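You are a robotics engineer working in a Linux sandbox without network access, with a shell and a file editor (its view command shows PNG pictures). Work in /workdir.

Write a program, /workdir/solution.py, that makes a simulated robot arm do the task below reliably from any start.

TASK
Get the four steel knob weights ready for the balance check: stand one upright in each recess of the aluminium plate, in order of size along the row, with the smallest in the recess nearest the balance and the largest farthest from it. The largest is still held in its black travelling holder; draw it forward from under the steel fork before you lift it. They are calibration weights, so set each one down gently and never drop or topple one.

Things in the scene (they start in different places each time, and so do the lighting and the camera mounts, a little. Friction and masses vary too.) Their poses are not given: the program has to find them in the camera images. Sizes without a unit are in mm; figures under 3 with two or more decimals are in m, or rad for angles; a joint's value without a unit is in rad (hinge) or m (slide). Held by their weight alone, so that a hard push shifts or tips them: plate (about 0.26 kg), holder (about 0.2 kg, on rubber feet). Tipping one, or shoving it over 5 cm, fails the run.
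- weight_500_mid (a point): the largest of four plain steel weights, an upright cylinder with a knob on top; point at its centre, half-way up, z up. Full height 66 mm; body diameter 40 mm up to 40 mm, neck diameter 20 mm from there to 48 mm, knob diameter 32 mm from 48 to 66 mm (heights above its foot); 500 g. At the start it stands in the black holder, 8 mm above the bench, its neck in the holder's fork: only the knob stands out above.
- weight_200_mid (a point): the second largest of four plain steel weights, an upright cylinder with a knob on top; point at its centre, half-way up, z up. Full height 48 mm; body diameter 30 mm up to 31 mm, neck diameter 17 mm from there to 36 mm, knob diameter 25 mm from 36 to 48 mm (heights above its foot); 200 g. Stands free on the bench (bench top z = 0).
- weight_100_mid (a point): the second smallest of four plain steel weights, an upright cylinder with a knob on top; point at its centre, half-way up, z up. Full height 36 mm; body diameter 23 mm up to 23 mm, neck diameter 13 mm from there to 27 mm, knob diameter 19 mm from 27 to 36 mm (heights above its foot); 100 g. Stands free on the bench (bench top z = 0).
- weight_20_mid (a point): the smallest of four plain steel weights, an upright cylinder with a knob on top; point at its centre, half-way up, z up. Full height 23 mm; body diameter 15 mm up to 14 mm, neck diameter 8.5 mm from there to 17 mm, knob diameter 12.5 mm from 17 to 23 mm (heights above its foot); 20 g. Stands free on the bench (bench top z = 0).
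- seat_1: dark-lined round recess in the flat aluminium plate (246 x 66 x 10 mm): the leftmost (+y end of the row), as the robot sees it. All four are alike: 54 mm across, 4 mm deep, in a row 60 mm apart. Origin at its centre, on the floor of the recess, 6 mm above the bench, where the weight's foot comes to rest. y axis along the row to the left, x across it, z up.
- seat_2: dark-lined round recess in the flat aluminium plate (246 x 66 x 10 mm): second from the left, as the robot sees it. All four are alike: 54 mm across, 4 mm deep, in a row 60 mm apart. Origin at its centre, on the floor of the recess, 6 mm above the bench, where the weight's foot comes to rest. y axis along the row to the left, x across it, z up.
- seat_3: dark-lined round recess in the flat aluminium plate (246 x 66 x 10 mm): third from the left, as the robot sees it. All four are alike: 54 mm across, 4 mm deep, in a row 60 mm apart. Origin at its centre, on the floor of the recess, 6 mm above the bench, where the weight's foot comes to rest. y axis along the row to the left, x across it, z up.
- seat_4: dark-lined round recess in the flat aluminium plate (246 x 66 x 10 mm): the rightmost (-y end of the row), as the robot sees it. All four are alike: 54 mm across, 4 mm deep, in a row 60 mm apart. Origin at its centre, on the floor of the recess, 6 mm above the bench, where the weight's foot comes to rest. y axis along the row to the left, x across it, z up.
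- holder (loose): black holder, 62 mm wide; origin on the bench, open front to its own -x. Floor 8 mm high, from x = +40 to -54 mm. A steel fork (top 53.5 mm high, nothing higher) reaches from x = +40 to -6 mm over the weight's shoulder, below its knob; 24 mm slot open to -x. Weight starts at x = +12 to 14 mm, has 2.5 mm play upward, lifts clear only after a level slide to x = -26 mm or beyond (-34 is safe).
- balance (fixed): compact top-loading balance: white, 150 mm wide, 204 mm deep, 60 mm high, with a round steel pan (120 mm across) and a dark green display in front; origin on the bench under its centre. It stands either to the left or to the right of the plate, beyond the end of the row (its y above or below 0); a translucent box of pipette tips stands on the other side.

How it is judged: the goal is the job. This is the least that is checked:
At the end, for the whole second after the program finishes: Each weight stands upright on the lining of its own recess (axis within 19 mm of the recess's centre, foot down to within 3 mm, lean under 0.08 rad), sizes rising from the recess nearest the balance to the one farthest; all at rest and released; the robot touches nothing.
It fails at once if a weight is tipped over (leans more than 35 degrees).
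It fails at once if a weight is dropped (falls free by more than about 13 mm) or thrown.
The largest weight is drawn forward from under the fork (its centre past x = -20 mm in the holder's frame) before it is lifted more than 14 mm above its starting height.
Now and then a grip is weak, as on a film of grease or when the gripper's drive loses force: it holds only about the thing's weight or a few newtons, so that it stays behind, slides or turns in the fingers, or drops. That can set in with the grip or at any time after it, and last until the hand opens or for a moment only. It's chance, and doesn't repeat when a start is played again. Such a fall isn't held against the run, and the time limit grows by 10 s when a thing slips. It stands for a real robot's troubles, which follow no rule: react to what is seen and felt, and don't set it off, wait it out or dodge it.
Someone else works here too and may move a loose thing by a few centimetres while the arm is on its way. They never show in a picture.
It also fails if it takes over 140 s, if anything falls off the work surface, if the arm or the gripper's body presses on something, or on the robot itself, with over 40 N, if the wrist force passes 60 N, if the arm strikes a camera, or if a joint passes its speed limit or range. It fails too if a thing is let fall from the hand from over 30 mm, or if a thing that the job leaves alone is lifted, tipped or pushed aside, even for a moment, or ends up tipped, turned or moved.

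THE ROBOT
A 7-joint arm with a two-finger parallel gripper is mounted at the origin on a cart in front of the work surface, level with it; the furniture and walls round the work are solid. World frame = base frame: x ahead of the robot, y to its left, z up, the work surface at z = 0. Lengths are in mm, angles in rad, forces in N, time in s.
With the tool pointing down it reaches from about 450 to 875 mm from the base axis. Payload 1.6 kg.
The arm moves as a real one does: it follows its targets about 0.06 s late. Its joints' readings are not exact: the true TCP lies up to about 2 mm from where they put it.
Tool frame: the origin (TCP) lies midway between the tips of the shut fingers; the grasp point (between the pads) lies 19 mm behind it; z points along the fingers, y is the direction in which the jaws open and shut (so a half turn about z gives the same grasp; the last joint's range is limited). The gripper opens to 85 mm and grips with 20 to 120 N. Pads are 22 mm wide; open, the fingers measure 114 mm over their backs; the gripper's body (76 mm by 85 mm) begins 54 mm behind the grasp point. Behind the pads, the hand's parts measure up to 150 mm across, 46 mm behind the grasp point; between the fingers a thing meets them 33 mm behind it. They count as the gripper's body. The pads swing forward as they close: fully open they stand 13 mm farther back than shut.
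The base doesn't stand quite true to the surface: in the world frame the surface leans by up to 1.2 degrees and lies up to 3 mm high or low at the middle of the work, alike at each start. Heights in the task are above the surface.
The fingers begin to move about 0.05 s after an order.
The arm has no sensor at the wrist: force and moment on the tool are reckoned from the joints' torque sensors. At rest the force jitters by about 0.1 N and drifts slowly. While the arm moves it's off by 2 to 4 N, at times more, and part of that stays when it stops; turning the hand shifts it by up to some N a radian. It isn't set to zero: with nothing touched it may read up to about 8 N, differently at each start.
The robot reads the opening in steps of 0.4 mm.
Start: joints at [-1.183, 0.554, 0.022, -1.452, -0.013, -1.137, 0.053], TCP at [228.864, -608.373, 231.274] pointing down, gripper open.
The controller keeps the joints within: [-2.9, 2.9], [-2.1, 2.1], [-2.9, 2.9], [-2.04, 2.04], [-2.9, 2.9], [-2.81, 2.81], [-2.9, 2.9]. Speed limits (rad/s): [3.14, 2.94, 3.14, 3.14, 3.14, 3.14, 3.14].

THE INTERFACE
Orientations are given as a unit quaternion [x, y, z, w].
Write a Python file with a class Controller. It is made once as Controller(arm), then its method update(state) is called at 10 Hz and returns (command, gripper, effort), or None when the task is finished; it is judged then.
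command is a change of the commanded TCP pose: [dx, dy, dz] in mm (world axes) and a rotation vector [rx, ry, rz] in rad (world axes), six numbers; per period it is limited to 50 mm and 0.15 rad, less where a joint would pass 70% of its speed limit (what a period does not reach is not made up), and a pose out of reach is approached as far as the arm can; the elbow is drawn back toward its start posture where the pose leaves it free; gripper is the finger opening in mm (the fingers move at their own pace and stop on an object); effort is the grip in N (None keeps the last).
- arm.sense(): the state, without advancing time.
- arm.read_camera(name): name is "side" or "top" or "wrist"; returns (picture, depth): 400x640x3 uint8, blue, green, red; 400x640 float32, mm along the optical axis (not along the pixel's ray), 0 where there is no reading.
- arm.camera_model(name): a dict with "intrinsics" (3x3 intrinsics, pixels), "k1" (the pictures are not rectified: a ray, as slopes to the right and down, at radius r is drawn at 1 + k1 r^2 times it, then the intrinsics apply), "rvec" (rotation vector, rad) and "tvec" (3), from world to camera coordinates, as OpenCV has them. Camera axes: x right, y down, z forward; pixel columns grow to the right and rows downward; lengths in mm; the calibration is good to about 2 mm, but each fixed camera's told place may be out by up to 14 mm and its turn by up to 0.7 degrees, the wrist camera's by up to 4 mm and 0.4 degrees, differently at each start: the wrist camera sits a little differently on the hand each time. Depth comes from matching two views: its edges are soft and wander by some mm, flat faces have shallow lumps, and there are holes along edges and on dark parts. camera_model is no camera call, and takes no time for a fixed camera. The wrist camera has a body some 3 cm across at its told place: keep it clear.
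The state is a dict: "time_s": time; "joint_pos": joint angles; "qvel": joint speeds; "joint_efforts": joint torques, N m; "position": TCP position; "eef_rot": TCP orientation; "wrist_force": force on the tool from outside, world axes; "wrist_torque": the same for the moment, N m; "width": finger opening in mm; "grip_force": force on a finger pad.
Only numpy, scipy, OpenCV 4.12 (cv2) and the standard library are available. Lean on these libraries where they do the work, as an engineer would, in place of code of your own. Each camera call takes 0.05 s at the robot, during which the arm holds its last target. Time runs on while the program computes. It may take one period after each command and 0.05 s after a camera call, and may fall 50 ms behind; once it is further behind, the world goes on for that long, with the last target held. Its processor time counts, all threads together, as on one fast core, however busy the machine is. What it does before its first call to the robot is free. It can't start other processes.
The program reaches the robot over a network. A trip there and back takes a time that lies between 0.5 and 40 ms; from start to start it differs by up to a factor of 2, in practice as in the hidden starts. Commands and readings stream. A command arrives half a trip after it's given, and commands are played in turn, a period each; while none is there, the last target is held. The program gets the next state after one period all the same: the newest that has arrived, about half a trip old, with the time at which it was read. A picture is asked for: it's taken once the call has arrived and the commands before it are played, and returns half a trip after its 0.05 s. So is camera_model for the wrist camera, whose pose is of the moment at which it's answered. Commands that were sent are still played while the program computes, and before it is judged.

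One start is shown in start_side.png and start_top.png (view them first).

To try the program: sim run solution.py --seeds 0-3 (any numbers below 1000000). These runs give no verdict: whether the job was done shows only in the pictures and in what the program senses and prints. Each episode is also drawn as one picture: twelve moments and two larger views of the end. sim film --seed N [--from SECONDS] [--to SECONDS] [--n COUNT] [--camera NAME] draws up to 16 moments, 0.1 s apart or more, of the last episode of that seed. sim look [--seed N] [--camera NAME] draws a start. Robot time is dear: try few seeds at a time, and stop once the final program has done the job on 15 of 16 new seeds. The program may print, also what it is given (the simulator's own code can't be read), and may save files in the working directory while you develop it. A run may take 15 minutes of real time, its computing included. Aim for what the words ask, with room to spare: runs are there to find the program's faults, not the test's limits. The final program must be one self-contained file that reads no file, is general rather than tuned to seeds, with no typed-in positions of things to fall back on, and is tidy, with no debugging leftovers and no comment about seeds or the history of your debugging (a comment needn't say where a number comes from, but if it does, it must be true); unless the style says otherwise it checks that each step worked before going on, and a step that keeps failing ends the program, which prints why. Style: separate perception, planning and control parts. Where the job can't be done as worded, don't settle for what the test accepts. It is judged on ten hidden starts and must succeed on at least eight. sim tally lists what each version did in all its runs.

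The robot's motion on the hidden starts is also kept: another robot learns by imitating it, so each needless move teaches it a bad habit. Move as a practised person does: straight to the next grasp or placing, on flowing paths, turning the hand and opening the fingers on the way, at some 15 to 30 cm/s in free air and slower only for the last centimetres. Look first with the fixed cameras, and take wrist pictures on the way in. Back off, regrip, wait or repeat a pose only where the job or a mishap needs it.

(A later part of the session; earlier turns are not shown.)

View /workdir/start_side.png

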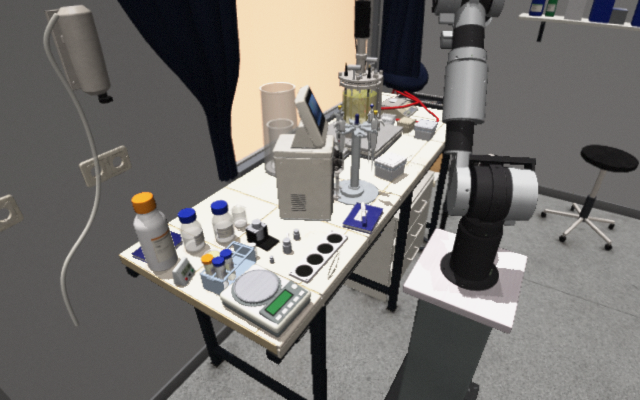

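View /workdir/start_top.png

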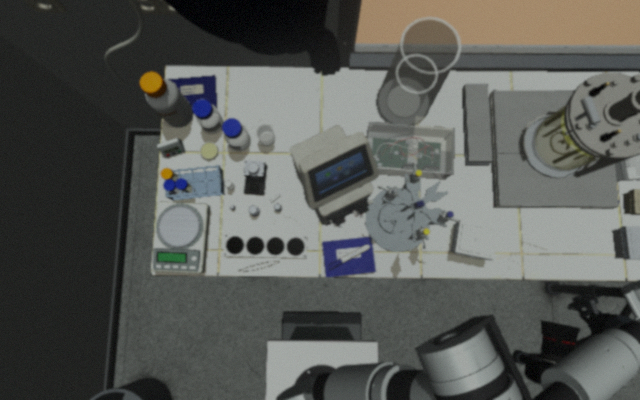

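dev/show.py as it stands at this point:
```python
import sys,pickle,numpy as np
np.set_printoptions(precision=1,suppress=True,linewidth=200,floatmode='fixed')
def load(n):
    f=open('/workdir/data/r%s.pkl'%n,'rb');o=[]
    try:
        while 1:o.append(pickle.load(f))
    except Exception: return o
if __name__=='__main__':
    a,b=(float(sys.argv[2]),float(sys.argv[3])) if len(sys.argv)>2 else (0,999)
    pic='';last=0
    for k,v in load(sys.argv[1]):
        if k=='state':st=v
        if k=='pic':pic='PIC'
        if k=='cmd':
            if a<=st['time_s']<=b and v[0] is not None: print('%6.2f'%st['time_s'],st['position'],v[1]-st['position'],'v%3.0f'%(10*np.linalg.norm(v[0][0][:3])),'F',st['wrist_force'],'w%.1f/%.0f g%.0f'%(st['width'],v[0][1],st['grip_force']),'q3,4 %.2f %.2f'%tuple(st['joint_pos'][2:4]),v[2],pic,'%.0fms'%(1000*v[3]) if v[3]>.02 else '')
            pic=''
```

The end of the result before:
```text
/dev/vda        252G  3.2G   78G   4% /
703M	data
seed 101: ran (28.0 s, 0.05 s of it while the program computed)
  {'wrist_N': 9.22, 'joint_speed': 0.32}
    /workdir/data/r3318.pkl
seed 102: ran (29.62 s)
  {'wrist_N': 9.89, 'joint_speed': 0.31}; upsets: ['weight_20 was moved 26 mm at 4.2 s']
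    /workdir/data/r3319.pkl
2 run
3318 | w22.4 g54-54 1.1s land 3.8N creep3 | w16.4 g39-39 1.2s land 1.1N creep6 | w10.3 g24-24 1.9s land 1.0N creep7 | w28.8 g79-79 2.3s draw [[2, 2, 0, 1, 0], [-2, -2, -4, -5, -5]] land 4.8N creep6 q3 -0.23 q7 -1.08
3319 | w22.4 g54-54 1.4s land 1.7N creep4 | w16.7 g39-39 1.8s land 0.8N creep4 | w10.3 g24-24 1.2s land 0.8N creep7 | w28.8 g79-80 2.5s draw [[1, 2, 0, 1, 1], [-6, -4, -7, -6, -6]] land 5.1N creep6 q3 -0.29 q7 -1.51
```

```bash
cd /workdir/dev && python3 show.py 3319 4 30 | cut -c1-170
```

```bash
cd /workdir/dev && python3 replay.py 3319 2>&1 | cut -c1-220 | head -60
```

```text
  4.03 [510.3 230.5 235.4] [ 13.2  12.1 -19.1] v136 F [ 3.6 -4.1  0.5] w85.1/85 g0 q3,4 0.32 -1.76 transfer/reach/follow  83ms
  4.13 [518.9 239.0 226.1] [  9.3   4.5 -21.2] v123 F [ 4.6 -3.3  1.2] w85.1/39 g0 q3,4 0.31 -1.74 transfer/reach/follow  
  4.23 [525.1 242.8 213.3] [  6.2  -2.7 -23.8] v161 F [ 4.9 -2.3 -0.3] w82.6/39 g0 q3,4 0.30 -1.73 transfer/reach/follow  
  4.33 [529.3 242.2 200.5] [  4.4  -8.8 -30.9] v212 F [ 4.5 -2.9  0.7] w69.4/39 g0 q3,4 0.28 -1.72 transfer/reach/follow  
  4.43 [532.7 237.6 185.2] [  3.3 -12.3 -37.9] v238 F [ 4.1 -3.4 -0.4] w54.8/39 g0 q3,4 0.25 -1.72 transfer/reach/follow  
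  4.53 [535.5 230.4 165.4] [  2.9 -13.1 -40.4] v238 F [ 4.6 -2.1  0.7] w40.2/39 g0 q3,4 0.22 -1.72 transfer/reach/follow  
  4.63 [536.9 222.3 142.1] [  3.4 -12.0 -37.6] v217 F [ 4.0 -4.0  0.0] w39.2/39 g0 q3,4 0.18 -1.72 transfer/reach/follow  
  4.73 [538.6 215.1 119.0] [  2.9  -9.0 -30.6] v167 F [ 3.9 -2.4  0.9] w39.2/39 g0 q3,4 0.15 -1.72 transfer/reach/follow  
  4.83 [540.2 209.2  98.5] [  1.8  -5.3 -21.7] v117 F [ 4.9 -2.3 -1.4] w39.2/39 g0 q3,4 0.12 -1.72 transfer/reach/follow  
  4.93 [541.6 205.6  83.6] [  0.6  -2.7 -13.5] v 68 F [ 4.4 -3.1 -0.2] w39.2/39 g0 q3,4 0.11 -1.72 transfer/reach/follow  
  5.03 [542.3 203.1  74.4] [ -0.1  -0.3 -11.9] v 76 F [ 3.0 -2.9 -0.3] w39.2/39 g0 q3,4 0.10 -1.73 transfer/reach/follow PIC 193ms
  5.22 [543.5 202.3  69.7] [ -1.3   0.3 -15.2] v 80 F [ 4.0 -2.9  0.7] w39.2/39 g0 q3,4 0.09 -1.73 transfer/reach/follow  
  5.32 [543.9 202.8  63.2] [ -1.7  -0.3 -16.6] v 80 F [ 4.5 -3.3  0.2] w39.2/39 g0 q3,4 0.08 -1.73 transfer/reach/follow  
  5.42 [542.9 202.0  53.6] [ -0.8   0.3 -14.7] v 78 F [ 4.7 -2.6  0.5] w39.2/39 g0 q3,4 0.07 -1.73 transfer/reach/follow  
  5.52 [542.3 201.9  44.6] [ -0.2   0.4 -10.7] v 50 F [ 4.1 -3.1  0.4] w39.2/39 g0 q3,4 0.06 -1.73 transfer/reach/follow  
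  5.62 [542.0 201.7  37.1] [ 0.1  0.5 -5.9] v 27 F [ 3.3 -3.3  0.3] w39.2/39 g0 q3,4 0.05 -1.73 transfer/reach/follow  
  5.72 [541.6 201.5  32.6] [ 0.4  0.7 -2.5] v 11 F [ 4.2 -3.5  0.9] w39.2/39 g0 q3,4 0.04 -1.73 transfer/reach/follow  
  5.82 [541.2 201.2  30.5] [ 0.8  1.0 -0.5] v  0 F [ 3.8 -2.2  0.3] w39.2/0 g0 q3,4 0.03 -1.73 transfer/grasp/set_jaws/hold  
  5.92 [541.4 201.3  30.2] [ 0.6  0.9 -0.1] v  0 F [ 3.7 -3.0  0.0] w36.7/0 g0 q3,4 0.03 -1.73 transfer/grasp/set_jaws/hold  
  6.02 [542.0 201.6  30.8] [ 0.1  0.6 -0.7] v  0 F [-0.7 -3.3  8.8] w22.4/0 g53 q3,4 0.02 -1.73 transfer/grasp/set_jaws/hold  
  6.12 [542.2 201.7  30.9] [-0.1  0.5  1.9] v 27 F [ 3.1 -2.7  0.4] w22.4/0 g54 q3,4 0.02 -1.73 transfer/carry/follow  72ms
  6.22 [542.1 201.8  31.0] [0.0 0.6 9.8] v 80 F [ 3.2 -2.8 -2.4] w22.4/0 g54 q3,4 0.01 -1.72 transfer/carry/follow  
  6.32 [541.3 201.6  33.0] [ 0.0  1.0 17.2] v 95 F [ 3.8 -2.8 -3.2] w22.4/0 g54 q3,4 0.01 -1.72 transfer/carry/follow  
  6.42 [541.2 201.7  41.6] [-3.7  1.3 12.8] v 57 F [ 4.7 -3.0 -3.4] w22.4/0 g54 q3,4 0.00 -1.72 transfer/carry/follow  
  6.52 [541.3 202.5  52.1] [-12.9   1.1   3.3] v 93 F [ 3.4 -4.1 -1.4] w22.4/0 g54 q3,4 -0.00 -1.72 transfer/carry/follow  
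  6.62 [537.3 203.3  56.9] [-23.4   1.3  -1.4] v145 F [ 5.7 -3.1 -1.9] w22.4/0 g54 q3,4 -0.01 -1.73 transfer/carry/follow  
  6.72 [525.3 203.2  56.3] [-27.5   2.4  -0.7] v160 F [ 4.1 -3.2 -1.7] w22.4/0 g54 q3,4 -0.02 -1.75 transfer/carry/follow  
  6.82 [509.3 204.0  55.6] [-27.5   2.7   0.1] v160 F [ 4.8 -3.5 -3.0] w22.4/0 g54 q3,4 -0.03 -1.79 transfer/carry/follow  
  6.92 [493.1 205.3  55.9] [-27.2   2.4  -0.1] v160 F [ 4.0 -2.4 -2.2] w22.4/0 g54 q3,4 -0.04 -1.82 transfer/carry/follow  
  7.02 [477.1 206.6  56.3] [-27.3   2.2  -0.4] v160 F [ 4.0 -2.3 -2.7] w22.4/0 g54 q3,4 -0.04 -1.86 transfer/carry/follow  
  7.12 [461.1 207.7  56.4] [-26.8   2.1  -0.4] v156 F [ 4.8 -2.3 -1.3] w22.4/0 g54 q3,4 -0.05 -1.89 transfer/carry/follow  
  7.22 [445.2 208.7  56.5] [-22.1   1.8  -0.8] v112 F [ 4.4 -3.0 -2.2] w22.4/0 g54 q3,4 -0.06 -1.92 transfer/carry/follow  
  7.32 [430.5 209.8  56.7] [-12.8   1.1  -3.9] v 62 F [ 5.0 -2.5 -1.5] w22.4/0 g54 q3,4 -0.07 -1.95 transfer/carry/follow  
  7.42 [421.1 210.8  56.1] [-5.1  0.1 -7.5] v 45 F [ 3.7 -2.9 -2.2] w22.4/0 g54 q3,4 -0.08 -1.97 transfer/carry/follow  
  7.52 [417.3 211.3  53.4] [-1.3 -0.5 -7.6] v 28 F [ 3.8 -3.8 -1.3] w22.4/0 g54 q3,4 -0.09 -1.98 transfer/set_down/follow PIC 133ms
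  7.70 [416.1 210.4  48.0] [-0.1  0.3 -4.9] v 28 F [ 4.0 -3.2 -2.4] w22.4/0 g54 q3,4 -0.09 -1.98 transfer/set_down/follow  
  7.80 [416.5 210.2  45.6] [-0.5  0.5 -5.2] v 26 F [ 3.9 -3.5 -1.7] w22.4/0 g54 q3,4 -0.10 -1.98 transfer/set_down/follow  
  7.90 [416.5 210.0  42.7] [-0.5  0.7 -3.9] v 16 F [ 3.8 -2.9 -1.7] w22.4/0 g54 q3,4 -0.10 -1.98 transfer/set_down/follow  
  8.00 [416.3 210.0  40.1] [-0.3  0.6 -2.0] v  7 F [ 4.5 -2.0 -2.1] w22.4/0 g54 q3,4 -0.10 -1.98 transfer/set_down/follow  
  8.10 [416.0 209.9  38.6] [-0.0  0.7 -0.9] v  3 F [ 4.9 -2.7 -2.6] w22.4/0 g54 q3,4 -0.11 -1.98 transfer/set_down  
  8.20 [415.7 209.8  38.2] [ 0.2  0.8 -0.7] v  3 F [ 4.4 -2.5 -2.1] w22.4/0 g54 q3,4 -0.11 -1.98 transfer/set_down  
  8.30 [415.5 209.7  38.0] [ 0.5  1.0 -0.8] v  3 F [ 4.3 -2.6 -1.8] w22.4/0 g54 q3,4 -0.11 -1.98 transfer/set_down  
  8.40 [415.5 209.7  37.8] [ 0.4  1.0 -0.5] v  1 F [ 4.4 -2.9  0.3] w22.4/39 g54 q3,4 -0.12 -1.98 transfer/set_down  
  8.50 [415.8 209.8  37.7] [ 0.2  0.8 -0.4] v  0 F [ 4.9 -3.0 -1.7] w24.9/39 g3 q3,4 -0.12 -1.98 transfer/set_down/set_jaws/hold  
  8.60 [416.0 210.1  37.8] [-0.1  0.6  2.5] v 30 F [ 4.4 -3.0  0.0] w38.4/39 g0 q3,4 -0.12 -1.97 search/follow  65ms
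  8.70 [416.2 210.3  38.0] [-0.1  0.6 11.2] v 89 F [ 4.5 -2.3 -0.3] w39.2/39 g0 q3,4 -0.12 -1.97 search/follow  
  8.80 [415.5 209.8  41.2] [ 0.6  1.4 22.8] v149 F [ 3.9 -2.8 -1.4] w39.2/39 g0 q3,4 -0.13 -1.97 search/follow  
  8.90 [415.5 209.8  51.7] [ 0.8  1.8 33.2] v208 F [ 3.5 -2.6 -2.2] w39.2/39 g0 q3,4 -0.13 -1.97 search/follow  
  9.00 [415.9 210.7  68.8] [ 0.6  1.4 41.6] v255 F [ 4.2 -2.8 -2.5] w39.2/39 g0 q3,4 -0.13 -1.96 search/follow  
  9.10 [416.0 211.5  91.1] [ 0.6  1.1 45.2] v259 F [ 4.4 -2.9 -2.3] w39.2/39 g0 q3,4 -0.13 -1.95 search/follow  
  9.20 [416.2 212.3 117.3] [ 0.6  0.8 44.9] v259 F [ 3.3 -3.5 -1.4] w39.2/39 g0 q3,4 -0.12 -1.95 search/follow  
  9.30 [416.6 213.1 144.1] [ 0.4  0.6 44.0] v259 F [ 3.6 -3.1 -0.6] w39.2/39 g0 q3,4 -0.11 -1.94 search/follow  
  9.40 [416.8 213.4 170.4] [ 0.6  0.7 40.6] v230 F [ 3.2 -2.7 -1.3] w39.2/39 g0 q3,4 -0.10 -1.93 search/follow  
  9.50 [417.2 213.7 196.2] [ 2.2  0.7 31.7] v170 F [ 3.6 -3.3 -0.6] w39.2/39 g0 q3,4 -0.09 -1.92 search/follow  
  9.60 [418.2 213.8 218.5] [ 6.4  0.5 19.4] v114 F [ 3.1 -3.6 -0.3] w39.2/39 g0 q3,4 -0.09 -1.90 search/follow  
  9.70 [421.1 214.1 234.1] [13.2 -0.0  9.3] v110 F [ 3.0 -3.4  0.6] w39.2/39 g0 q3,4 -0.09 -1.89 search/follow  
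  9.80 [427.1 214.3 241.9] [23.3 -0.9  3.3] v163 F [ 3.2 -2.8  0.0] w39.2/39 g0 q3,4 -0.09 -1.86 search/follow  
  9.90 [438.3 214.1 245.6] [29.4 -1.4 -2.2] v173 F [ 1.9 -2.8 -0.2] w39.2/39 g0 q3,4 -0.08 -1.84 search/follow  
 10.00 [455.3 213.2 246.0] [22.8 -1.1 -7.9] v117 F [ 2.4 -3.1 -0.3] w39.2/39 g0 q3,4 -0.08 -1.80 search/follow  
 10.10 [471.4 211.8 242.3] [11.0  0.1 -9.1] v 66 F [ 4.5 -1.6 -0.1] w39.2/39 g0 q3,4 -0.08 -1.77 search/follow  
 10.20 [479.7 210.8 235.5] [ 4.6  0.9 -4.9] v 33 F [ 3.9 -3.3  0.1] w39.2/39 g0 q3,4 -0.08 -1.76 search/follow  
 10.30 [482.6 210.8 231.0] [ 2.4  0.9 -1.4] v 13 F [ 3.2 -2.6 -0.5] w39.2/39 g0 q3,4 -0.08 -1.76 search/follow  
 10.40 [484.1 211.1 229.9] [ 2.3  1.8 -4.1] v 41 F [ 3.7 -2.9  0.0] w39.2/39 g0 q3,4 -0.08 -1.76 transfer/reach/follow PIC 223ms
 10.57 [485.3 211.7 229.8] [  4.4   4.4 -12.7] v 99 F [ 3.6 -3.2  0.3] w39.2/33 g0 q3,4 -0.08 -1.76 transfer/reach/follow  
 10.68 [487.5 213.4 225.7] [  7.3   7.8 -22.7] v157 F [ 2.6 -3.2  1.3] w36.7/33 g0 q3,4 -0.07 -1.76 transfer/reach/follow  
 10.78 [491.7 216.2 215.4] [  9.9  12.3 -31.5] v215 F [ 4.1 -3.6 -0.4] w33.1/33 g0 q3,4 -0.07 -1.76 transfer/reach/follow  
 10.88 [497.4 221.6 199.5] [ 12.2  15.5 -38.2] v255 F [ 3.5 -3.6  0.8] w33.1/33 g0 q3,4 -0.07 -1.75 transfer/reach/follow  
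 10.97 [504.2 230.2 179.2] [ 13.5  15.7 -40.4] v256 F [ 4.5 -3.0  0.2] w33.1/33 g0 q3,4 -0.08 -1.73 transfer/reach/follow  
 11.07 [512.4 239.5 155.7] [ 13.3  15.1 -39.7] v256 F [ 3.7 -2.4  1.5] w33.1/33 g0 q3,4 -0.08 -1.70 transfer/reach/follow  
 11.18 [520.1 248.8 131.7] [ 13.0  13.8 -37.5] v244 F [ 3.9 -2.6  0.4] w33.1/33 g0 q3,4 -0.09 -1.67 transfer/reach/follow  
 11.28 [527.5 258.0 108.2] [ 10.3   9.8 -31.6] v190 F [ 4.5 -2.7 -0.3] w33.1/33 g0 q3,4 -0.10 -1.63 transfer/reach/follow  
 11.38 [533.4 265.5  85.9] [  6.6   4.6 -22.1] v132 F [ 3.9 -2.8 -1.0] w33.1/33 g0 q3,4 -0.10 -1.60 transfer/reach/follow  
 11.47 [537.0 268.9  68.5] [  4.0   2.2 -12.1] v 75 F [ 4.2 -1.8 -1.0] w33.1/33 g0 q3,4 -0.10 -1.58 transfer/reach/follow  
 11.57 [539.1 269.9  58.7] [  2.5   0.9 -10.8] v 84 F [ 3.4 -2.4 -1.5] w33.1/33 g0 q3,4 -0.10 -1.58 transfer/reach/follow PIC 167ms
 11.75 [541.3 271.3  55.2] [  0.8  -0.8 -15.9] v 86 F [ 3.3 -2.8  1.9] w33.1/33 g0 q3,4 -0.10 -1.58 transfer/reach/follow  
 11.85 [543.5 271.9  49.1] [ -1.3  -1.6 -18.4] v 86 F [ 3.0 -2.3 -0.2] w33.1/33 g0 q3,4 -0.10 -1.58 transfer/reach/follow  
 11.95 [543.4 270.9  38.8] [ -1.2  -0.7 -14.2] v 61 F [ 3.8 -3.7 -1.5] w33.1/33 g0 q3,4 -0.10 -1.58 transfer/reach/follow  
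 12.05 [542.5 270.0  29.2] [-0.3  0.1 -7.7] v 31 F [ 2.4 -3.3  0.1] w33.1/33 g0 q3,4 -0.10 -1.59 transfer/reach/follow  
 12.15 [542.1 269.5  23.2] [ 0.1  0.6 -3.0] v 13 F [ 4.8 -3.6 -0.5] w33.1/33 g0 q3,4 -0.10 -1.59 transfer/reach/follow  
 12.25 [542.1 269.6  20.9] [-0.0  0.5 -0.7] v  0 F [ 4.4 -3.3  0.1] w33.1/0 g0 q3,4 -0.10 -1.59 transfer/grasp/set_jaws/hold  
 12.35 [542.4 269.8  20.6] [-0.2  0.3 -0.4] v  0 F [ 4.0 -3.5 -0.2] w30.6/0 g0 q3,4 -0.10 -1.59 transfer/grasp/set_jaws/hold  
 12.45 [542.4 269.8  20.7] [-0.3  0.3 -0.5] v  0 F [ 1.6 -2.9  7.6] w16.7/0 g42 q3,4 -0.10 -1.59 transfer/grasp/set_jaws/hold  
 12.55 [542.5 269.8  20.7] [-0.3  0.3  2.2] v 28 F [ 2.5 -1.6  6.8] w16.7/0 g39 q3,4 -0.10 -1.59 transfer/carry/follow  89ms
 12.65 [542.5 269.8  20.8] [-0.3  0.5 10.4] v 82 F [ 3.4 -2.7 -1.3] w16.4/0 g39 q3,4 -0.10 -1.59 transfer/carry/follow  
 12.75 [541.7 269.0  23.6] [ 0.4  0.9 18.0] v104 F [ 3.4 -3.3 -2.2] w16.4/0 g39 q3,4 -0.10 -1.59 transfer/carry/follow  
 12.85 [541.3 268.5  32.5] [-0.2 -1.7 14.0] v 59 F [ 3.1 -3.9 -2.2] w16.4/0 g39 q3,4 -0.10 -1.59 transfer/carry/follow  
 12.95 [542.1 269.2  43.7] [ -3.8 -10.6   4.2] v 88 F [ 3.5 -2.9 -1.6] w16.4/0 g39 q3,4 -0.10 -1.59 transfer/carry/follow  
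 13.05 [541.4 266.8  49.0] [ -8.4 -21.5  -0.8] v143 F [ 4.3 -0.3 -1.8] w16.4/0 g39 q3,4 -0.10 -1.59 transfer/carry/follow  
 13.15 [537.0 256.1  48.8] [-11.2 -25.5  -0.2] v163 F [ 4.1 -2.2 -0.4] w16.4/0 g39 q3,4 -0.11 -1.62 transfer/carry/follow  
 13.25 [530.7 240.7  48.3] [-13.3 -23.9   0.6] v163 F [ 3.4 -1.8 -0.3] w16.4/0 g39 q3,4 -0.12 -1.65 transfer/carry/follow  
 13.35 [523.2 225.6  48.8] [-15.8 -21.7   0.4] v163 F [ 4.6 -2.5 -1.9] w16.4/0 g39 q3,4 -0.13 -1.68 transfer/carry/follow  
 13.45 [514.5 211.9  49.4] [-18.3 -19.8   0.2] v163 F [ 3.6 -2.4 -1.6] w16.4/0 g39 q3,4 -0.15 -1.71 transfer/carry/follow  
 13.55 [504.3 199.3  49.7] [-20.5 -17.6   0.2] v163 F [ 3.2 -1.7 -1.6] w16.4/0 g39 q3,4 -0.16 -1.75 transfer/carry/follow  
 13.65 [492.7 187.8  50.0] [-22.5 -15.2   0.2] v163 F [ 3.9 -3.1 -1.3] w16.4/0 g39 q3,4 -0.17 -1.78 transfer/carry/follow  
 13.75 [480.3 176.8  50.3] [-24.5 -11.8   0.1] v163 F [ 4.7 -2.4 -1.6] w16.4/0 g39 q3,4 -0.18 -1.81 transfer/carry/follow  
 13.85 [466.7 167.7  50.6] [-25.9  -8.9   0.1] v163 F [ 4.1 -2.5 -0.9] w16.4/0 g39 q3,4 -0.20 -1.85 transfer/carry/follow  
 13.95 [452.2 160.4  50.8] [-25.3  -6.1  -0.0] v147 F [ 5.3 -2.8 -0.7] w16.4/0 g39 q3,4 -0.21 -1.88 transfer/carry/follow  
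 14.05 [437.3 154.7  51.1] [-19.3  -2.7  -1.3] v 93 F [ 4.3 -2.9 -0.4] w16.4/0 g39 q3,4 -0.22 -1.92 transfer/carry/follow  
 14.15 [424.3 150.9  51.4] [-10.0   0.1  -5.9] v 58 F [ 3.8 -4.1 -1.3] w16.4/0 g39 q3,4 -0.22 -1.95 transfer/carry/follow  
 14.25 [417.1 150.0  50.1] [-3.5  0.7 -9.1] v 46 F [ 4.4 -2.9 -0.9] w16.4/0 g39 q3,4 -0.23 -1.97 transfer/carry/follow  
 14.35 [414.8 150.3  45.9] [-1.2  0.3 -7.7] v 28 F [ 3.4 -4.0 -1.7] w16.4/0 g39 q3,4 -0.23 -1.98 transfer/set_down/follow PIC 204ms
 14.53 [413.8 149.9  40.2] [-0.2  0.7 -4.8] v 28 F [ 4.2 -1.7 -0.5] w16.4/0 g39 q3,4 -0.23 -1.98 transfer/set_down/follow  
 14.62 [414.2 150.1  38.0] [-0.7  0.5 -5.3] v 27 F [ 4.5 -3.1 -0.8] w16.4/0 g39 q3,4 -0.23 -1.98 transfer/set_down/follow  
 14.72 [414.0 149.9  35.3] [-0.4  0.7 -4.1] v 16 F [ 3.8 -2.9 -0.9] w18.2/0 g12 q3,4 -0.23 -1.98 transfer/set_down/follow  
 14.82 [413.8 149.7  32.8] [-0.3  0.8 -2.3] v  7 F [ 4.2 -3.2  1.2] w18.2/0 g8 q3,4 -0.23 -1.98 transfer/set_down/follow  
 14.93 [413.8 149.8  31.4] [-0.3  0.7 -1.3] v  3 F [ 3.7 -3.9  0.4] w18.2/0 g9 q3,4 -0.23 -1.98 transfer/set_down  
 15.03 [413.7 150.1  30.8] [-0.2  0.4 -1.0] v  3 F [ 3.8 -3.7  0.5] w18.2/0 g9 q3,4 -0.23 -1.98 transfer/set_down  
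 15.12 [413.7 150.3  30.6] [-0.2  0.2 -1.1] v  3 F [ 3.9 -3.6  0.3] w18.2/0 g9 q3,4 -0.23 -1.98 transfer/set_down  
 15.22 [413.8 150.4  30.4] [-0.2  0.1 -0.5] v  4 F [ 3.5 -2.8  9.0] w16.7/33 g41 q3,4 -0.23 -1.98 transfer/set_down  
 15.32 [413.7 150.4  30.3] [-0.1  0.1 -0.4] v  0 F [ 3.6 -3.8  0.0] w18.9/33 g1 q3,4 -0.23 -1.98 transfer/set_down/set_jaws/hold  
 15.43 [413.5 150.4  30.3] [0.2 0.1 2.1] v 25 F [ 3.7 -3.5 -0.2] w32.4/33 g0 q3,4 -0.23 -1.98 transfer/reach/follow  67ms
 15.53 [413.5 150.4  30.4] [1.1 0.3 9.5] v 74 F [ 3.8 -3.7 -0.5] w33.1/33 g0 q3,4 -0.23 -1.98 transfer/reach/follow  
 15.62 [412.3 149.7  32.8] [ 5.4  1.0 18.0] v114 F [ 4.2 -2.8 -1.5] w33.1/33 g0 q3,4 -0.23 -1.98 transfer/reach/follow  
 15.72 [413.3 150.6  41.2] [10.5  0.1 16.8] v 94 F [ 3.1 -2.1 -1.4] w33.1/26 g0 q3,4 -0.23 -1.97 transfer/reach/follow  
 15.82 [418.7 151.2  53.2] [15.7 -0.8  8.6] v113 F [ 4.1 -3.1 -1.3] w30.6/26 g0 q3,4 -0.23 -1.96 transfer/reach/follow  
 15.93 [427.0 151.2  61.1] [23.6 -1.3  2.0] v162 F [ 3.2 -2.2  0.1] w26.3/26 g0 q3,4 -0.23 -1.94 transfer/reach/follow  
 16.02 [439.5 149.8  64.9] [31.8 -0.7 -1.8] v208 F [ 2.4 -3.2 -0.1] w26.3/26 g0 q3,4 -0.23 -1.91 transfer/reach/follow  
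 16.12 [456.8 149.1  65.6] [32.8 -0.6 -3.5] v184 F [ 2.9 -2.4 -0.6] w26.3/26 g0 q3,4 -0.23 -1.87 transfer/reach/follow  
 16.23 [477.5 148.1  64.8] [25.0 -0.2 -6.0] v134 F [ 3.1 -3.5 -0.5] w26.3/26 g0 q3,4 -0.22 -1.83 transfer/reach/follow  
 16.32 [494.9 147.0  62.7] [ 15.8   0.6 -10.3] v103 F [ 4.0 -2.9  0.4] w26.3/26 g0 q3,4 -0.21 -1.79 transfer/reach/follow  
 16.43 [506.5 146.2  58.5] [  8.0   1.1 -11.6] v 68 F [ 4.5 -3.2 -0.5] w26.3/26 g0 q3,4 -0.20 -1.76 transfer/reach/follow  
 16.52 [512.2 145.8  51.7] [  2.0   0.9 -12.9] v 80 F [ 3.6 -2.9 -0.4] w26.3/26 g0 q3,4 -0.20 -1.75 transfer/reach/follow PIC 198ms
 16.71 [515.0 146.4  45.3] [ -1.0  -0.4 -14.8] v 84 F [ 4.3 -3.0  1.1] w26.3/26 g0 q3,4 -0.19 -1.74 transfer/reach/follow  
 16.81 [515.8 147.0  38.9] [ -1.9  -1.3 -16.8] v 84 F [ 3.4 -3.3 -0.5] w26.3/26 g0 q3,4 -0.19 -1.75 transfer/reach/follow  
 16.91 [514.5 146.1  29.2] [ -0.7  -0.6 -12.9] v 57 F [ 4.2 -2.6 -0.1] w26.3/26 g0 q3,4 -0.19 -1.75 transfer/reach/follow  
 17.01 [513.7 145.3  20.4] [ 0.1  0.2 -7.0] v 30 F [ 4.1 -3.4 -0.8] w26.3/26 g0 q3,4 -0.18 -1.75 transfer/reach/follow  
 17.11 [513.5 144.9  15.0] [ 0.3  0.5 -2.8] v 12 F [ 3.6 -2.8 -0.3] w26.3/26 g0 q3,4 -0.18 -1.75 transfer/reach/follow  
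 17.21 [513.7 144.9  12.9] [ 0.1  0.5 -0.7] v  0 F [ 3.3 -2.6  0.1] w26.3/0 g0 q3,4 -0.18 -1.76 transfer/grasp/set_jaws/hold  
 17.31 [513.9 145.0  12.4] [-0.2  0.4 -0.3] v  0 F [ 3.8 -2.5  0.4] w24.2/0 g0 q3,4 -0.18 -1.76 transfer/grasp/set_jaws/hold  
 17.41 [513.9 144.9  12.3] [-0.1  0.5 -0.1] v  0 F [ 2.7 -2.4  4.9] w10.3/0 g27 q3,4 -0.18 -1.76 transfer/grasp/set_jaws/hold  
 17.51 [514.0 144.9  12.3] [-0.2  0.6  2.7] v 29 F [ 3.6 -2.2  3.2] w10.3/0 g24 q3,4 -0.18 -1.76 transfer/carry/follow  81ms
 17.61 [514.0 145.0  12.6] [-0.2  0.6 11.1] v 86 F [ 4.1 -2.6 -0.3] w10.3/0 g24 q3,4 -0.18 -1.76 transfer/carry/follow  
 17.71 [513.3 144.9  16.3] [-1.4 -0.2 14.6] v 74 F [ 3.8 -3.0 -3.1] w10.3/0 g24 q3,4 -0.17 -1.76 transfer/carry/follow  
 17.81 [513.0 144.8  25.2] [-7.1 -3.2  8.0] v 72 F [ 4.3 -2.6 -1.0] w10.3/0 g24 q3,4 -0.17 -1.76 transfer/carry/follow  
 17.91 [511.7 144.3  32.8] [-17.1  -8.8   0.8] v129 F [ 4.3 -2.3 -0.3] w10.3/0 g24 q3,4 -0.17 -1.76 transfer/carry/follow  
 18.01 [503.9 139.6  34.8] [-24.0 -12.0  -0.9] v166 F [ 4.7 -2.0 -0.2] w10.3/0 g24 q3,4 -0.18 -1.78 transfer/carry/follow  
 18.11 [490.4 132.4  34.3] [-25.2 -12.8  -0.1] v167 F [ 5.2 -2.6  0.0] w10.3/0 g24 q3,4 -0.19 -1.81 transfer/carry/follow  
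 18.21 [475.2 124.3  34.4] [-24.7 -12.6   0.0] v167 F [ 3.8 -2.7 -1.8] w10.3/0 g24 q3,4 -0.20 -1.84 transfer/carry/follow  
 18.31 [460.5 117.3  34.7] [-24.7 -13.4   0.0] v167 F [ 4.1 -2.2  0.0] w10.3/0 g24 q3,4 -0.22 -1.86 transfer/carry/follow  
 18.41 [445.8 109.6  34.9] [-23.2 -12.8   0.0] v149 F [ 5.9 -2.1  0.2] w10.3/0 g24 q3,4 -0.24 -1.89 transfer/carry/follow  
 18.51 [431.5 101.5  35.1] [-17.0  -9.1  -1.2] v 93 F [ 4.2 -3.7 -0.4] w10.3/0 g24 q3,4 -0.25 -1.91 transfer/carry/follow  
 18.61 [419.5  94.7  35.3] [-8.4 -4.1 -4.2] v 47 F [ 3.1 -2.9 -0.3] w10.3/0 g24 q3,4 -0.26 -1.94 transfer/carry/follow  
 18.71 [413.2  90.6  34.3] [-2.1 -0.1 -5.8] v 27 F [ 3.4 -2.3 -1.2] w10.3/0 g24 q3,4 -0.27 -1.96 transfer/set_down/follow PIC 118ms
 18.88 [411.3  89.7  31.4] [-0.2  0.8 -5.7] v 27 F [ 4.5 -2.5  0.3] w10.3/0 g24 q3,4 -0.27 -1.97 transfer/set_down/follow  
 18.98 [411.7  89.7  28.7] [-0.7  0.7 -5.5] v 25 F [ 4.1 -2.3 -0.0] w10.3/0 g24 q3,4 -0.27 -1.97 transfer/set_down/follow  
 19.08 [411.7  89.8  25.7] [-0.7  0.6 -3.9] v 15 F [ 3.5 -3.5  0.5] w10.3/0 g24 q3,4 -0.27 -1.97 transfer/set_down/follow  
 19.18 [411.3  90.3  23.1] [-0.2  0.0 -2.0] v  7 F [ 3.9 -3.8  0.2] w10.3/0 g24 q3,4 -0.27 -1.97 transfer/set_down/follow  
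 19.28 [411.1  90.3  21.7] [-0.0  0.0 -1.0] v  3 F [ 4.5 -3.3 -0.4] w10.3/0 g24 q3,4 -0.27 -1.97 transfer/set_down  
 19.38 [411.2  90.2  21.3] [-0.2  0.2 -0.9] v  3 F [ 4.1 -3.2 -0.7] w10.3/0 g24 q3,4 -0.27 -1.97 transfer/set_down  
 19.48 [411.3  90.1  21.2] [-0.2  0.3 -1.0] v  3 F [ 4.4 -3.4 -0.1] w10.3/0 g24 q3,4 -0.27 -1.97 transfer/set_down  
 19.58 [411.3  90.0  20.9] [-0.3  0.4 -1.1] v  3 F [ 4.2 -2.8 -0.8] w10.3/0 g24 q3,4 -0.27 -1.97 transfer/set_down  
 19.68 [411.2  90.0  20.6] [-0.2  0.4 -1.0] v  3 F [ 4.1 -3.2 -0.1] w10.3/0 g24 q3,4 -0.27 -1.97 transfer/set_down  
 19.78 [411.2  89.9  20.2] [-0.1  0.5 -1.0] v  3 F [ 3.4 -3.2  1.3] w10.3/0 g24 q3,4 -0.26 -1.97 transfer/set_down  
 19.88 [411.1  89.8  20.1] [-0.1  0.5 -0.5] v  4 F [ 3.7 -2.5  6.3] w10.3/26 g25 q3,4 -0.26 -1.97 transfer/set_down  
 19.98 [411.1  89.8  20.0] [-0.1  0.6 -0.4] v  0 F [ 3.8 -3.4  1.1] w12.8/26 g0 q3,4 -0.26 -1.97 transfer/set_down/set_jaws/hold  
 20.08 [411.3  89.8  20.0] [-0.3  0.6  2.6] v 30 F [ 4.3 -3.4 -0.2] w26.0/26 g0 q3,4 -0.26 -1.97 transfer/reach/follow  90ms
 20.18 [411.3  89.8  20.1] [-0.1  0.7 11.4] v 88 F [ 4.1 -3.4 -0.7] w26.3/26 g0 q3,4 -0.26 -1.97 transfer/reach/follow  
 20.28 [409.6  89.8  23.1] [ 1.7  1.1 23.1] v148 F [ 4.1 -3.1 -0.7] w26.3/26 g0 q3,4 -0.27 -1.97 transfer/reach/follow  
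 20.38 [409.2  89.5  33.6] [ 2.2  1.7 33.3] v207 F [ 3.5 -2.6 -1.6] w26.3/46 g0 q3,4 -0.27 -1.97 transfer/reach/follow  
 20.48 [410.4  89.8  50.9] [ 1.7  2.2 36.6] v207 F [ 2.8 -3.0 -2.2] w28.8/46 g0 q3,4 -0.28 -1.96 transfer/reach/follow  
 20.58 [411.3  90.3  72.4] [ 3.6  3.1 29.5] v147 F [ 3.3 -2.6 -0.4] w43.4/46 g0 q3,4 -0.28 -1.96 transfer/reach/follow  
 20.68 [413.0  91.5  92.8] [ 7.9  4.8 17.0] v104 F [ 2.9 -3.3 -1.4] w45.9/46 g0 q3,4 -0.29 -1.95 transfer/reach/follow  
 20.78 [416.9  92.9 106.9] [14.8  8.6  7.0] v126 F [ 3.0 -3.7 -1.2] w45.9/46 g0 q3,4 -0.28 -1.95 transfer/reach/follow  
 20.88 [424.0  96.4 113.5] [24.1 12.8  1.4] v182 F [ 2.2 -2.9  0.3] w45.9/46 g0 q3,4 -0.27 -1.93 transfer/reach/follow  
 20.98 [436.1 102.6 116.5] [29.0 14.5 -1.8] v188 F [ 2.2 -3.3  0.4] w45.9/46 g0 q3,4 -0.26 -1.91 transfer/reach/follow  
 21.08 [452.4 111.1 117.0] [28.8 13.7 -2.6] v178 F [ 3.8 -3.1 -0.9] w45.9/46 g0 q3,4 -0.23 -1.89 transfer/reach/follow  
 21.18 [469.0 119.3 116.1] [27.9 12.8 -2.0] v174 F [ 3.5 -3.2  0.6] w45.9/46 g0 q3,4 -0.21 -1.87 transfer/reach/follow  
 21.28 [484.8 126.8 115.6] [27.9 12.7 -1.7] v174 F [ 4.8 -2.9 -0.2] w45.9/46 g0 q3,4 -0.19 -1.85 transfer/reach/follow  
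 21.38 [500.5 134.1 115.5] [28.4 12.9 -1.8] v179 F [ 3.7 -2.8 -0.6] w45.9/46 g0 q3,4 -0.16 -1.84 transfer/reach/follow  
 21.48 [516.3 141.6 115.3] [29.8 13.6 -2.0] v190 F [ 2.8 -3.0 -0.0] w45.9/46 g0 q3,4 -0.14 -1.82 transfer/reach/follow  
 21.58 [532.7 149.3 115.1] [32.6 14.9 -2.1] v212 F [ 2.8 -2.5 -0.0] w45.9/46 g0 q3,4 -0.11 -1.81 transfer/reach/follow  
 21.68 [550.3 157.5 115.0] [37.6 17.2 -2.4] v250 F [ 3.4 -3.3 -1.7] w45.9/46 g0 q3,4 -0.09 -1.79 transfer/reach/follow  
 21.78 [570.2 166.9 114.9] [41.0 18.8 -2.7] v257 F [ 3.3 -3.6  1.1] w45.9/46 g0 q3,4 -0.06 -1.77 transfer/reach/follow  
 21.88 [593.1 177.8 114.9] [37.8 17.1 -3.6] v219 F [ 3.0 -3.4 -0.2] w45.9/46 g0 q3,4 -0.03 -1.73 transfer/reach/follow  
 21.98 [616.4 188.7 114.5] [28.8 12.8 -6.2] v159 F [ 4.3 -1.6 -0.1] w45.9/46 g0 q3,4 -0.01 -1.68 transfer/reach/follow  
 22.08 [635.3 197.2 112.9] [ 18.5   8.2 -11.2] v116 F [ 4.4 -1.5  0.6] w45.9/46 g0 q3,4 0.00 -1.63 transfer/reach/follow  
 22.18 [648.7 202.7 108.7] [  9.1   4.5 -13.3] v 76 F [ 4.0 -3.2 -0.7] w45.9/46 g0 q3,4 0.01 -1.59 transfer/reach/follow  
 22.28 [655.1 206.3 100.8] [  2.6  -0.4 -13.4] v 81 F [ 3.9 -2.2  0.4] w45.9/46 g0 q3,4 0.01 -1.56 transfer/reach/follow PIC 201ms
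 22.46 [658.1 206.1  93.5] [ -0.6  -1.5 -14.3] v 83 F [ 3.8 -2.0 -0.1] w45.9/46 g0 q3,4 0.00 -1.56 transfer/reach/follow  
 22.56 [659.2 205.2  88.2] [ -1.7  -1.4 -17.3] v 83 F [ 4.8 -1.8  0.0] w45.9/46 g0 q3,4 -0.01 -1.56 transfer/reach/follow  
 22.66 [658.3 203.5  78.7] [ -0.8   0.1 -16.0] v 82 F [ 4.2 -1.6  0.2] w45.9/46 g0 q3,4 -0.02 -1.57 transfer/reach/follow  
 22.76 [657.7 203.0  69.2] [ -0.3   0.5 -12.0] v 55 F [ 3.4 -2.2  0.7] w45.9/46 g0 q3,4 -0.02 -1.57 transfer/reach/follow  
 22.86 [657.4 203.0  61.0] [ 0.0  0.5 -6.6] v 29 F [ 3.8 -1.8 -0.7] w45.9/46 g0 q3,4 -0.03 -1.57 transfer/reach/follow  
 22.96 [657.1 203.0  55.8] [ 0.2  0.5 -2.6] v 12 F [ 4.8 -2.6  0.8] w45.9/46 g0 q3,4 -0.04 -1.57 transfer/reach/follow  
 23.06 [657.1 202.9  53.7] [ 0.2  0.6 -0.6] v  0 F [ 3.8 -2.4  0.3] w45.9/0 g0 q3,4 -0.04 -1.57 transfer/grasp/set_jaws/hold  
 23.16 [656.9 202.8  53.2] [ 0.5  0.7 -0.0] v  0 F [ 3.8 -2.8  0.3] w43.4/0 g0 q3,4 -0.05 -1.57 transfer/grasp/set_jaws/hold  
 23.26 [657.2 202.8  53.7] [ 0.2  0.6 -0.6] v  0 F [-0.8 -3.3  9.5] w29.5/0 g60 q3,4 -0.05 -1.57 transfer/grasp/set_jaws/hold  
 23.36 [657.4 202.9  53.9] [-0.0  0.6 -0.8] v  0 F [ 4.4 -3.1  1.0] w28.8/0 g79 q3,4 -0.05 -1.57 transfer/grasp/set_jaws/hold  
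 23.46 [657.4 202.9  53.9] [-0.0  0.6  0.3] v 11 F [ 3.7 -3.0  2.7] w28.8/0 g79 q3,4 -0.06 -1.57 transfer/grasp/follow  
 23.56 [657.4 202.9  53.9] [0.0 0.6 1.3] v 10 F [ 4.5 -3.6 -0.2] w28.8/0 g79 q3,4 -0.06 -1.57 transfer/grasp/follow  
 23.66 [656.9 203.1  54.0] [-3.4  0.3  1.2] v 39 F [ 3.9 -3.0 -5.1] w28.8/0 g79 q3,4 -0.06 -1.57 transfer/carry/follow  91ms
 23.76 [656.3 203.2  54.3] [-10.2   0.0   1.0] v 73 F [ 4.9 -2.7 -5.3] w28.8/0 g79 q3,4 -0.07 -1.57 transfer/carry/follow  
 23.86 [652.3 202.8  54.0] [-13.5   0.2   1.3] v 74 F [ 5.7 -3.1 -3.4] w28.8/0 g80 q3,4 -0.07 -1.58 transfer/carry/follow  
 23.96 [643.7 202.3  54.3] [-12.4   0.5   1.1] v 74 F [ 4.2 -2.7 -6.3] w28.8/0 g79 q3,4 -0.08 -1.60 transfer/carry/follow  
 24.06 [636.4 202.7  55.4] [-12.4   0.0   0.1] v 74 F [ 5.1 -2.7 -5.4] w28.8/0 g79 q3,4 -0.09 -1.62 transfer/carry/follow  
 24.16 [629.3 202.7  55.9] [-12.6  -0.2  -0.2] v 74 F [ 5.0 -2.1 -5.8] w28.8/0 g79 q3,4 -0.10 -1.64 transfer/carry/follow  
 24.26 [621.9 202.4  56.0] [-11.5  -0.0   2.0] v 67 F [ 4.7 -2.3 -5.1] w28.8/0 g79 q3,4 -0.11 -1.65 transfer/carry/follow  
 24.36 [614.5 202.1  56.5] [-6.4  0.4  8.5] v 73 F [ 4.5 -2.6 -5.7] w28.8/0 g79 q3,4 -0.11 -1.67 transfer/carry/follow  
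 24.46 [609.0 202.0  59.5] [-1.9  0.9 14.8] v 94 F [ 4.0 -2.7 -5.6] w28.8/0 g79 q3,4 -0.12 -1.68 transfer/carry/follow  
 24.56 [607.5 202.4  67.3] [-4.7  2.2 10.9] v 60 F [ 3.9 -2.5 -6.2] w28.8/0 g79 q3,4 -0.12 -1.68 transfer/carry/follow  
 24.66 [606.3 202.7  76.4] [-13.5   5.5   2.5] v106 F [ 4.1 -4.0 -6.1] w28.8/0 g79 q3,4 -0.12 -1.68 transfer/carry/follow  
 24.76 [602.3 205.1  80.7] [-24.5   8.6  -1.9] v159 F [ 6.6 -3.2 -5.5] w28.8/0 g79 q3,4 -0.13 -1.69 transfer/carry/follow  
 24.86 [589.5 208.3  79.6] [-27.4  11.1  -0.7] v167 F [ 4.6 -3.1 -5.4] w28.8/0 g79 q3,4 -0.14 -1.71 transfer/carry/follow  
 24.96 [573.0 214.3  78.7] [-26.7  10.8   0.2] v167 F [ 4.2 -2.3 -5.7] w28.8/0 g79 q3,4 -0.15 -1.75 transfer/carry/follow  
 25.06 [557.1 220.9  79.1] [-26.5   9.9  -0.1] v167 F [ 4.3 -2.9 -5.4] w28.8/0 g79 q3,4 -0.16 -1.77 transfer/carry/follow  
 25.16 [541.4 226.8  79.4] [-26.5   9.7  -0.4] v167 F [ 3.6 -1.9 -5.4] w28.8/0 g79 q3,4 -0.17 -1.80 transfer/carry/follow  
 25.26 [525.6 232.5  79.4] [-26.5   9.7  -0.5] v167 F [ 4.1 -2.4 -5.4] w28.8/0 g79 q3,4 -0.18 -1.83 transfer/carry/follow  
 25.36 [509.9 238.2  79.4] [-26.5   9.7  -0.5] v167 F [ 4.3 -2.7 -5.9] w28.8/0 g79 q3,4 -0.18 -1.85 transfer/carry/follow  
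 25.46 [494.2 243.9  79.5] [-26.5   9.7  -0.5] v167 F [ 5.1 -2.9 -5.3] w28.8/0 g79 q3,4 -0.19 -1.88 transfer/carry/follow  
 25.56 [478.5 249.6  79.5] [-26.5   9.7  -0.5] v167 F [ 4.2 -4.1 -5.2] w28.8/0 g79 q3,4 -0.20 -1.90 transfer/carry/follow  
 25.66 [462.8 255.3  79.6] [-26.2   9.6  -0.6] v164 F [ 5.2 -3.3 -5.5] w28.8/0 g79 q3,4 -0.21 -1.92 transfer/carry/follow  
 25.76 [447.1 260.9  79.6] [-21.6   7.9  -0.9] v118 F [ 4.3 -2.8 -6.1] w28.8/0 g79 q3,4 -0.22 -1.95 transfer/carry/follow  
 25.86 [432.5 266.3  79.6] [-12.3   4.4  -4.0] v 64 F [ 3.6 -3.5 -5.3] w28.8/0 g79 q3,4 -0.22 -1.96 transfer/carry/follow  
 25.96 [423.0 270.4  79.0] [ -4.3   0.8 -10.7] v 75 F [ 3.1 -2.2 -5.3] w28.8/0 g79 q3,4 -0.23 -1.97 transfer/carry/follow  
 26.06 [419.6 272.2  75.9] [ -1.0  -1.1 -12.3] v 48 F [ 3.4 -2.4 -4.9] w28.8/0 g79 q3,4 -0.23 -1.98 transfer/carry/follow  
 26.16 [419.0 271.4  68.3] [-0.4 -0.4 -7.5] v 27 F [ 4.1 -2.8 -4.6] w28.8/0 g79 q3,4 -0.24 -1.98 transfer/set_down/follow PIC 118ms
 26.33 [418.6 269.9  62.2] [-0.0  1.1 -4.0] v 27 F [ 3.3 -3.1 -5.8] w28.8/0 g79 q3,4 -0.24 -1.99 transfer/set_down/follow  
 26.43 [419.3 270.5  60.9] [-0.8  0.4 -5.2] v 25 F [ 4.3 -3.6 -4.6] w28.8/0 g79 q3,4 -0.24 -1.99 transfer/set_down/follow  
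 26.53 [419.1 270.3  58.2] [-0.6  0.6 -4.0] v 15 F [ 4.6 -3.2 -3.8] w28.8/0 g79 q3,4 -0.24 -1.99 transfer/set_down/follow  
 26.63 [418.8 270.2  55.5] [-0.3  0.7 -2.0] v  7 F [ 4.3 -2.5 -5.3] w28.8/0 g79 q3,4 -0.25 -1.99 transfer/set_down/follow  
 26.73 [418.6 270.2  54.1] [-0.1  0.7 -0.9] v  3 F [ 4.4 -1.8 -4.8] w28.8/0 g79 q3,4 -0.25 -1.99 transfer/set_down  
 26.83 [418.6 270.2  53.7] [-0.1  0.6 -0.8] v  3 F [ 3.8 -1.9 -4.6] w28.8/0 g79 q3,4 -0.25 -1.99 transfer/set_down  
 26.93 [418.5 270.2  53.5] [ 0.0  0.6 -0.9] v  3 F [ 3.8 -1.8 -4.4] w28.8/0 g79 q3,4 -0.25 -1.99 transfer/set_down  
 27.03 [418.4 270.2  53.3] [ 0.1  0.7 -0.9] v  3 F [ 3.5 -1.8 -4.4] w28.8/0 g79 q3,4 -0.25 -1.99 transfer/set_down  
 27.13 [418.3 270.1  52.9] [ 0.2  0.8 -0.9] v  3 F [ 3.6 -2.5 -4.1] w28.8/0 g79 q3,4 -0.25 -1.99 transfer/set_down  
 27.23 [418.2 269.9  52.5] [ 0.3  0.9 -0.5] v  0 F [ 3.0 -2.0 -1.3] w28.8/46 g79 q3,4 -0.25 -1.99 transfer/set_down  
 27.33 [418.4 270.0  52.4] [ 0.1  0.9 -0.4] v  0 F [ 3.6 -2.6 -3.2] w31.3/46 g11 q3,4 -0.25 -1.99 transfer/set_down/set_jaws/hold  
 27.43 [418.8 270.2  52.7] [-0.3  0.7  1.9] v 25 F [ 3.4 -2.1  0.4] w45.2/46 g0 q3,4 -0.26 -1.99 withdraw/follow  
 27.53 [418.9 270.4  52.9] [-0.3  0.6  9.4] v 76 F [ 3.6 -1.9  0.0] w45.9/46 g0 q3,4 -0.26 -1.99 withdraw/follow  
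 27.63 [418.4 270.0  55.4] [ 0.3  1.3 19.6] v127 F [ 4.0 -3.1 -1.7] w45.9/46 g0 q3,4 -0.26 -1.98 withdraw/follow  
 27.73 [418.3 270.0  64.3] [ 0.5  1.6 25.5] v148 F [ 4.0 -2.8 -2.1] w45.9/46 g0 q3,4 -0.26 -1.98 withdraw/follow  
 27.83 [418.9 270.7  78.9] [ 0.0  1.1 20.9] v100 F [ 3.7 -1.5 -1.1] w45.9/46 g0 q3,4 -0.26 -1.97 withdraw/follow  
 27.93 [419.6 271.8  94.2] [-0.6  0.1 11.1] v 55 F [ 4.1 -2.8 -0.0] w45.9/46 g0 q3,4 -0.26 -1.96 withdraw/follow  
 28.03 [419.7 272.2 103.8] [-0.8 -0.3  4.4] v 29 F [ 4.4 -2.4 -0.9] w45.9/46 g0 q3,4 -0.26 -1.96 withdraw/follow  
 28.13 [419.4 271.9 107.7] [-0.4  0.1  1.8] v 12 F [ 4.3 -2.7 -1.9] w45.9/46 g0 q3,4 -0.26 -1.96 withdraw/follow
```

```text
mount [-2.2 -0.1 -2.2]
[429.5 192.0] [656.5 209.0] [-90, -30, 30, 90]
0 3.8 [491.7 214.5 244.4] z0 5.4 plate [414.5 180.0] -0.040 holder [641.5 204.0] 0.052 None
       20 g[537.9 137.4   0.0]3.2 100 g[540.3 269.3   0.0]1.4 200 g[541.8 201.5   0.0]0.9 500 g[656.8 204.9   8.0]1.2 | lost []
1 5.0 [542.3 203.1  74.4] z0 4.9 plate [414.5 180.0] -0.040 holder [641.5 204.0] 0.052 None
       100 g[541.0 268.9   0.0]0.6 200 g[541.8 201.7   0.0]1.7 | lost ['20 g']
2 7.5 [417.3 211.3  53.4] z0 5.3 plate [414.5 180.0] -0.040 holder [641.5 204.0] 0.052 ('200 g', 12.075958251953125)
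        | lost ['20 g']
3 10.4 [484.1 211.1 229.9] z0 5.8 plate [414.5 180.0] -0.040 holder [641.5 204.0] 0.042 None
       20 g[514.6 145.2   0.0]1.6 100 g[540.6 270.1   0.0]1.6 200 g[416.3 208.9   6.0]2.7 off 1.2 500 g[657.0 205.5   8.0]1.2 | lost []
4 11.6 [539.1 269.9  58.7] z0 4.5 plate [414.5 180.0] -0.040 holder [641.5 204.0] 0.042 None
       100 g[542.0 269.8   0.0]1.8 200 g[417.2 207.8   6.0]2.1 off 2.6 | lost []
5 14.3 [414.8 150.3  45.9] z0 4.9 plate [414.5 180.0] -0.040 holder [641.5 204.0] 0.042 ('100 g', 8.967302322387695)
       20 g[514.2 146.5   0.0]0.7 200 g[414.7 209.5   6.0]0.9 off 1.1 | lost []
6 16.5 [512.2 145.8  51.7] z0 5.1 plate [414.5 180.0] -0.040 holder [641.5 204.0] 0.042 None
       20 g[513.7 145.3   0.0]1.3 100 g[413.1 147.8   6.0]0.9 off 2.2 200 g[415.3 208.4   6.0]1.4 off 1.6 | lost []
7 18.7 [413.2  90.6  34.3] z0 5.0 plate [414.5 180.0] -0.040 holder [641.5 204.0] 0.042 ('20 g', 6.960338592529297)
       100 g[412.7 149.9   6.0]1.2 off 0.6 200 g[414.4 209.1   6.0]1.0 off 1.5 | lost []
8 22.3 [655.1 206.3 100.8] z0 4.9 plate [414.5 180.0] -0.040 holder [641.5 201.0] 0.025 None
       500 g[657.0 202.5   8.0]1.3 | lost []
9 26.2 [419.0 271.4  68.3] z0 4.7 plate [414.5 180.0] -0.040 holder [641.5 201.0] 0.025 ('500 g', 14.030654907226562)
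        | lost []
10 28.2 [419.1 271.4 109.0] z0 5.5 plate [414.5 180.0] -0.040 holder [641.5 201.0] 0.025 None
       100 g[415.0 149.9   6.0]2.5 off 1.7 500 g[417.1 269.7   6.0]2.0 off 1.0 | lost []
```

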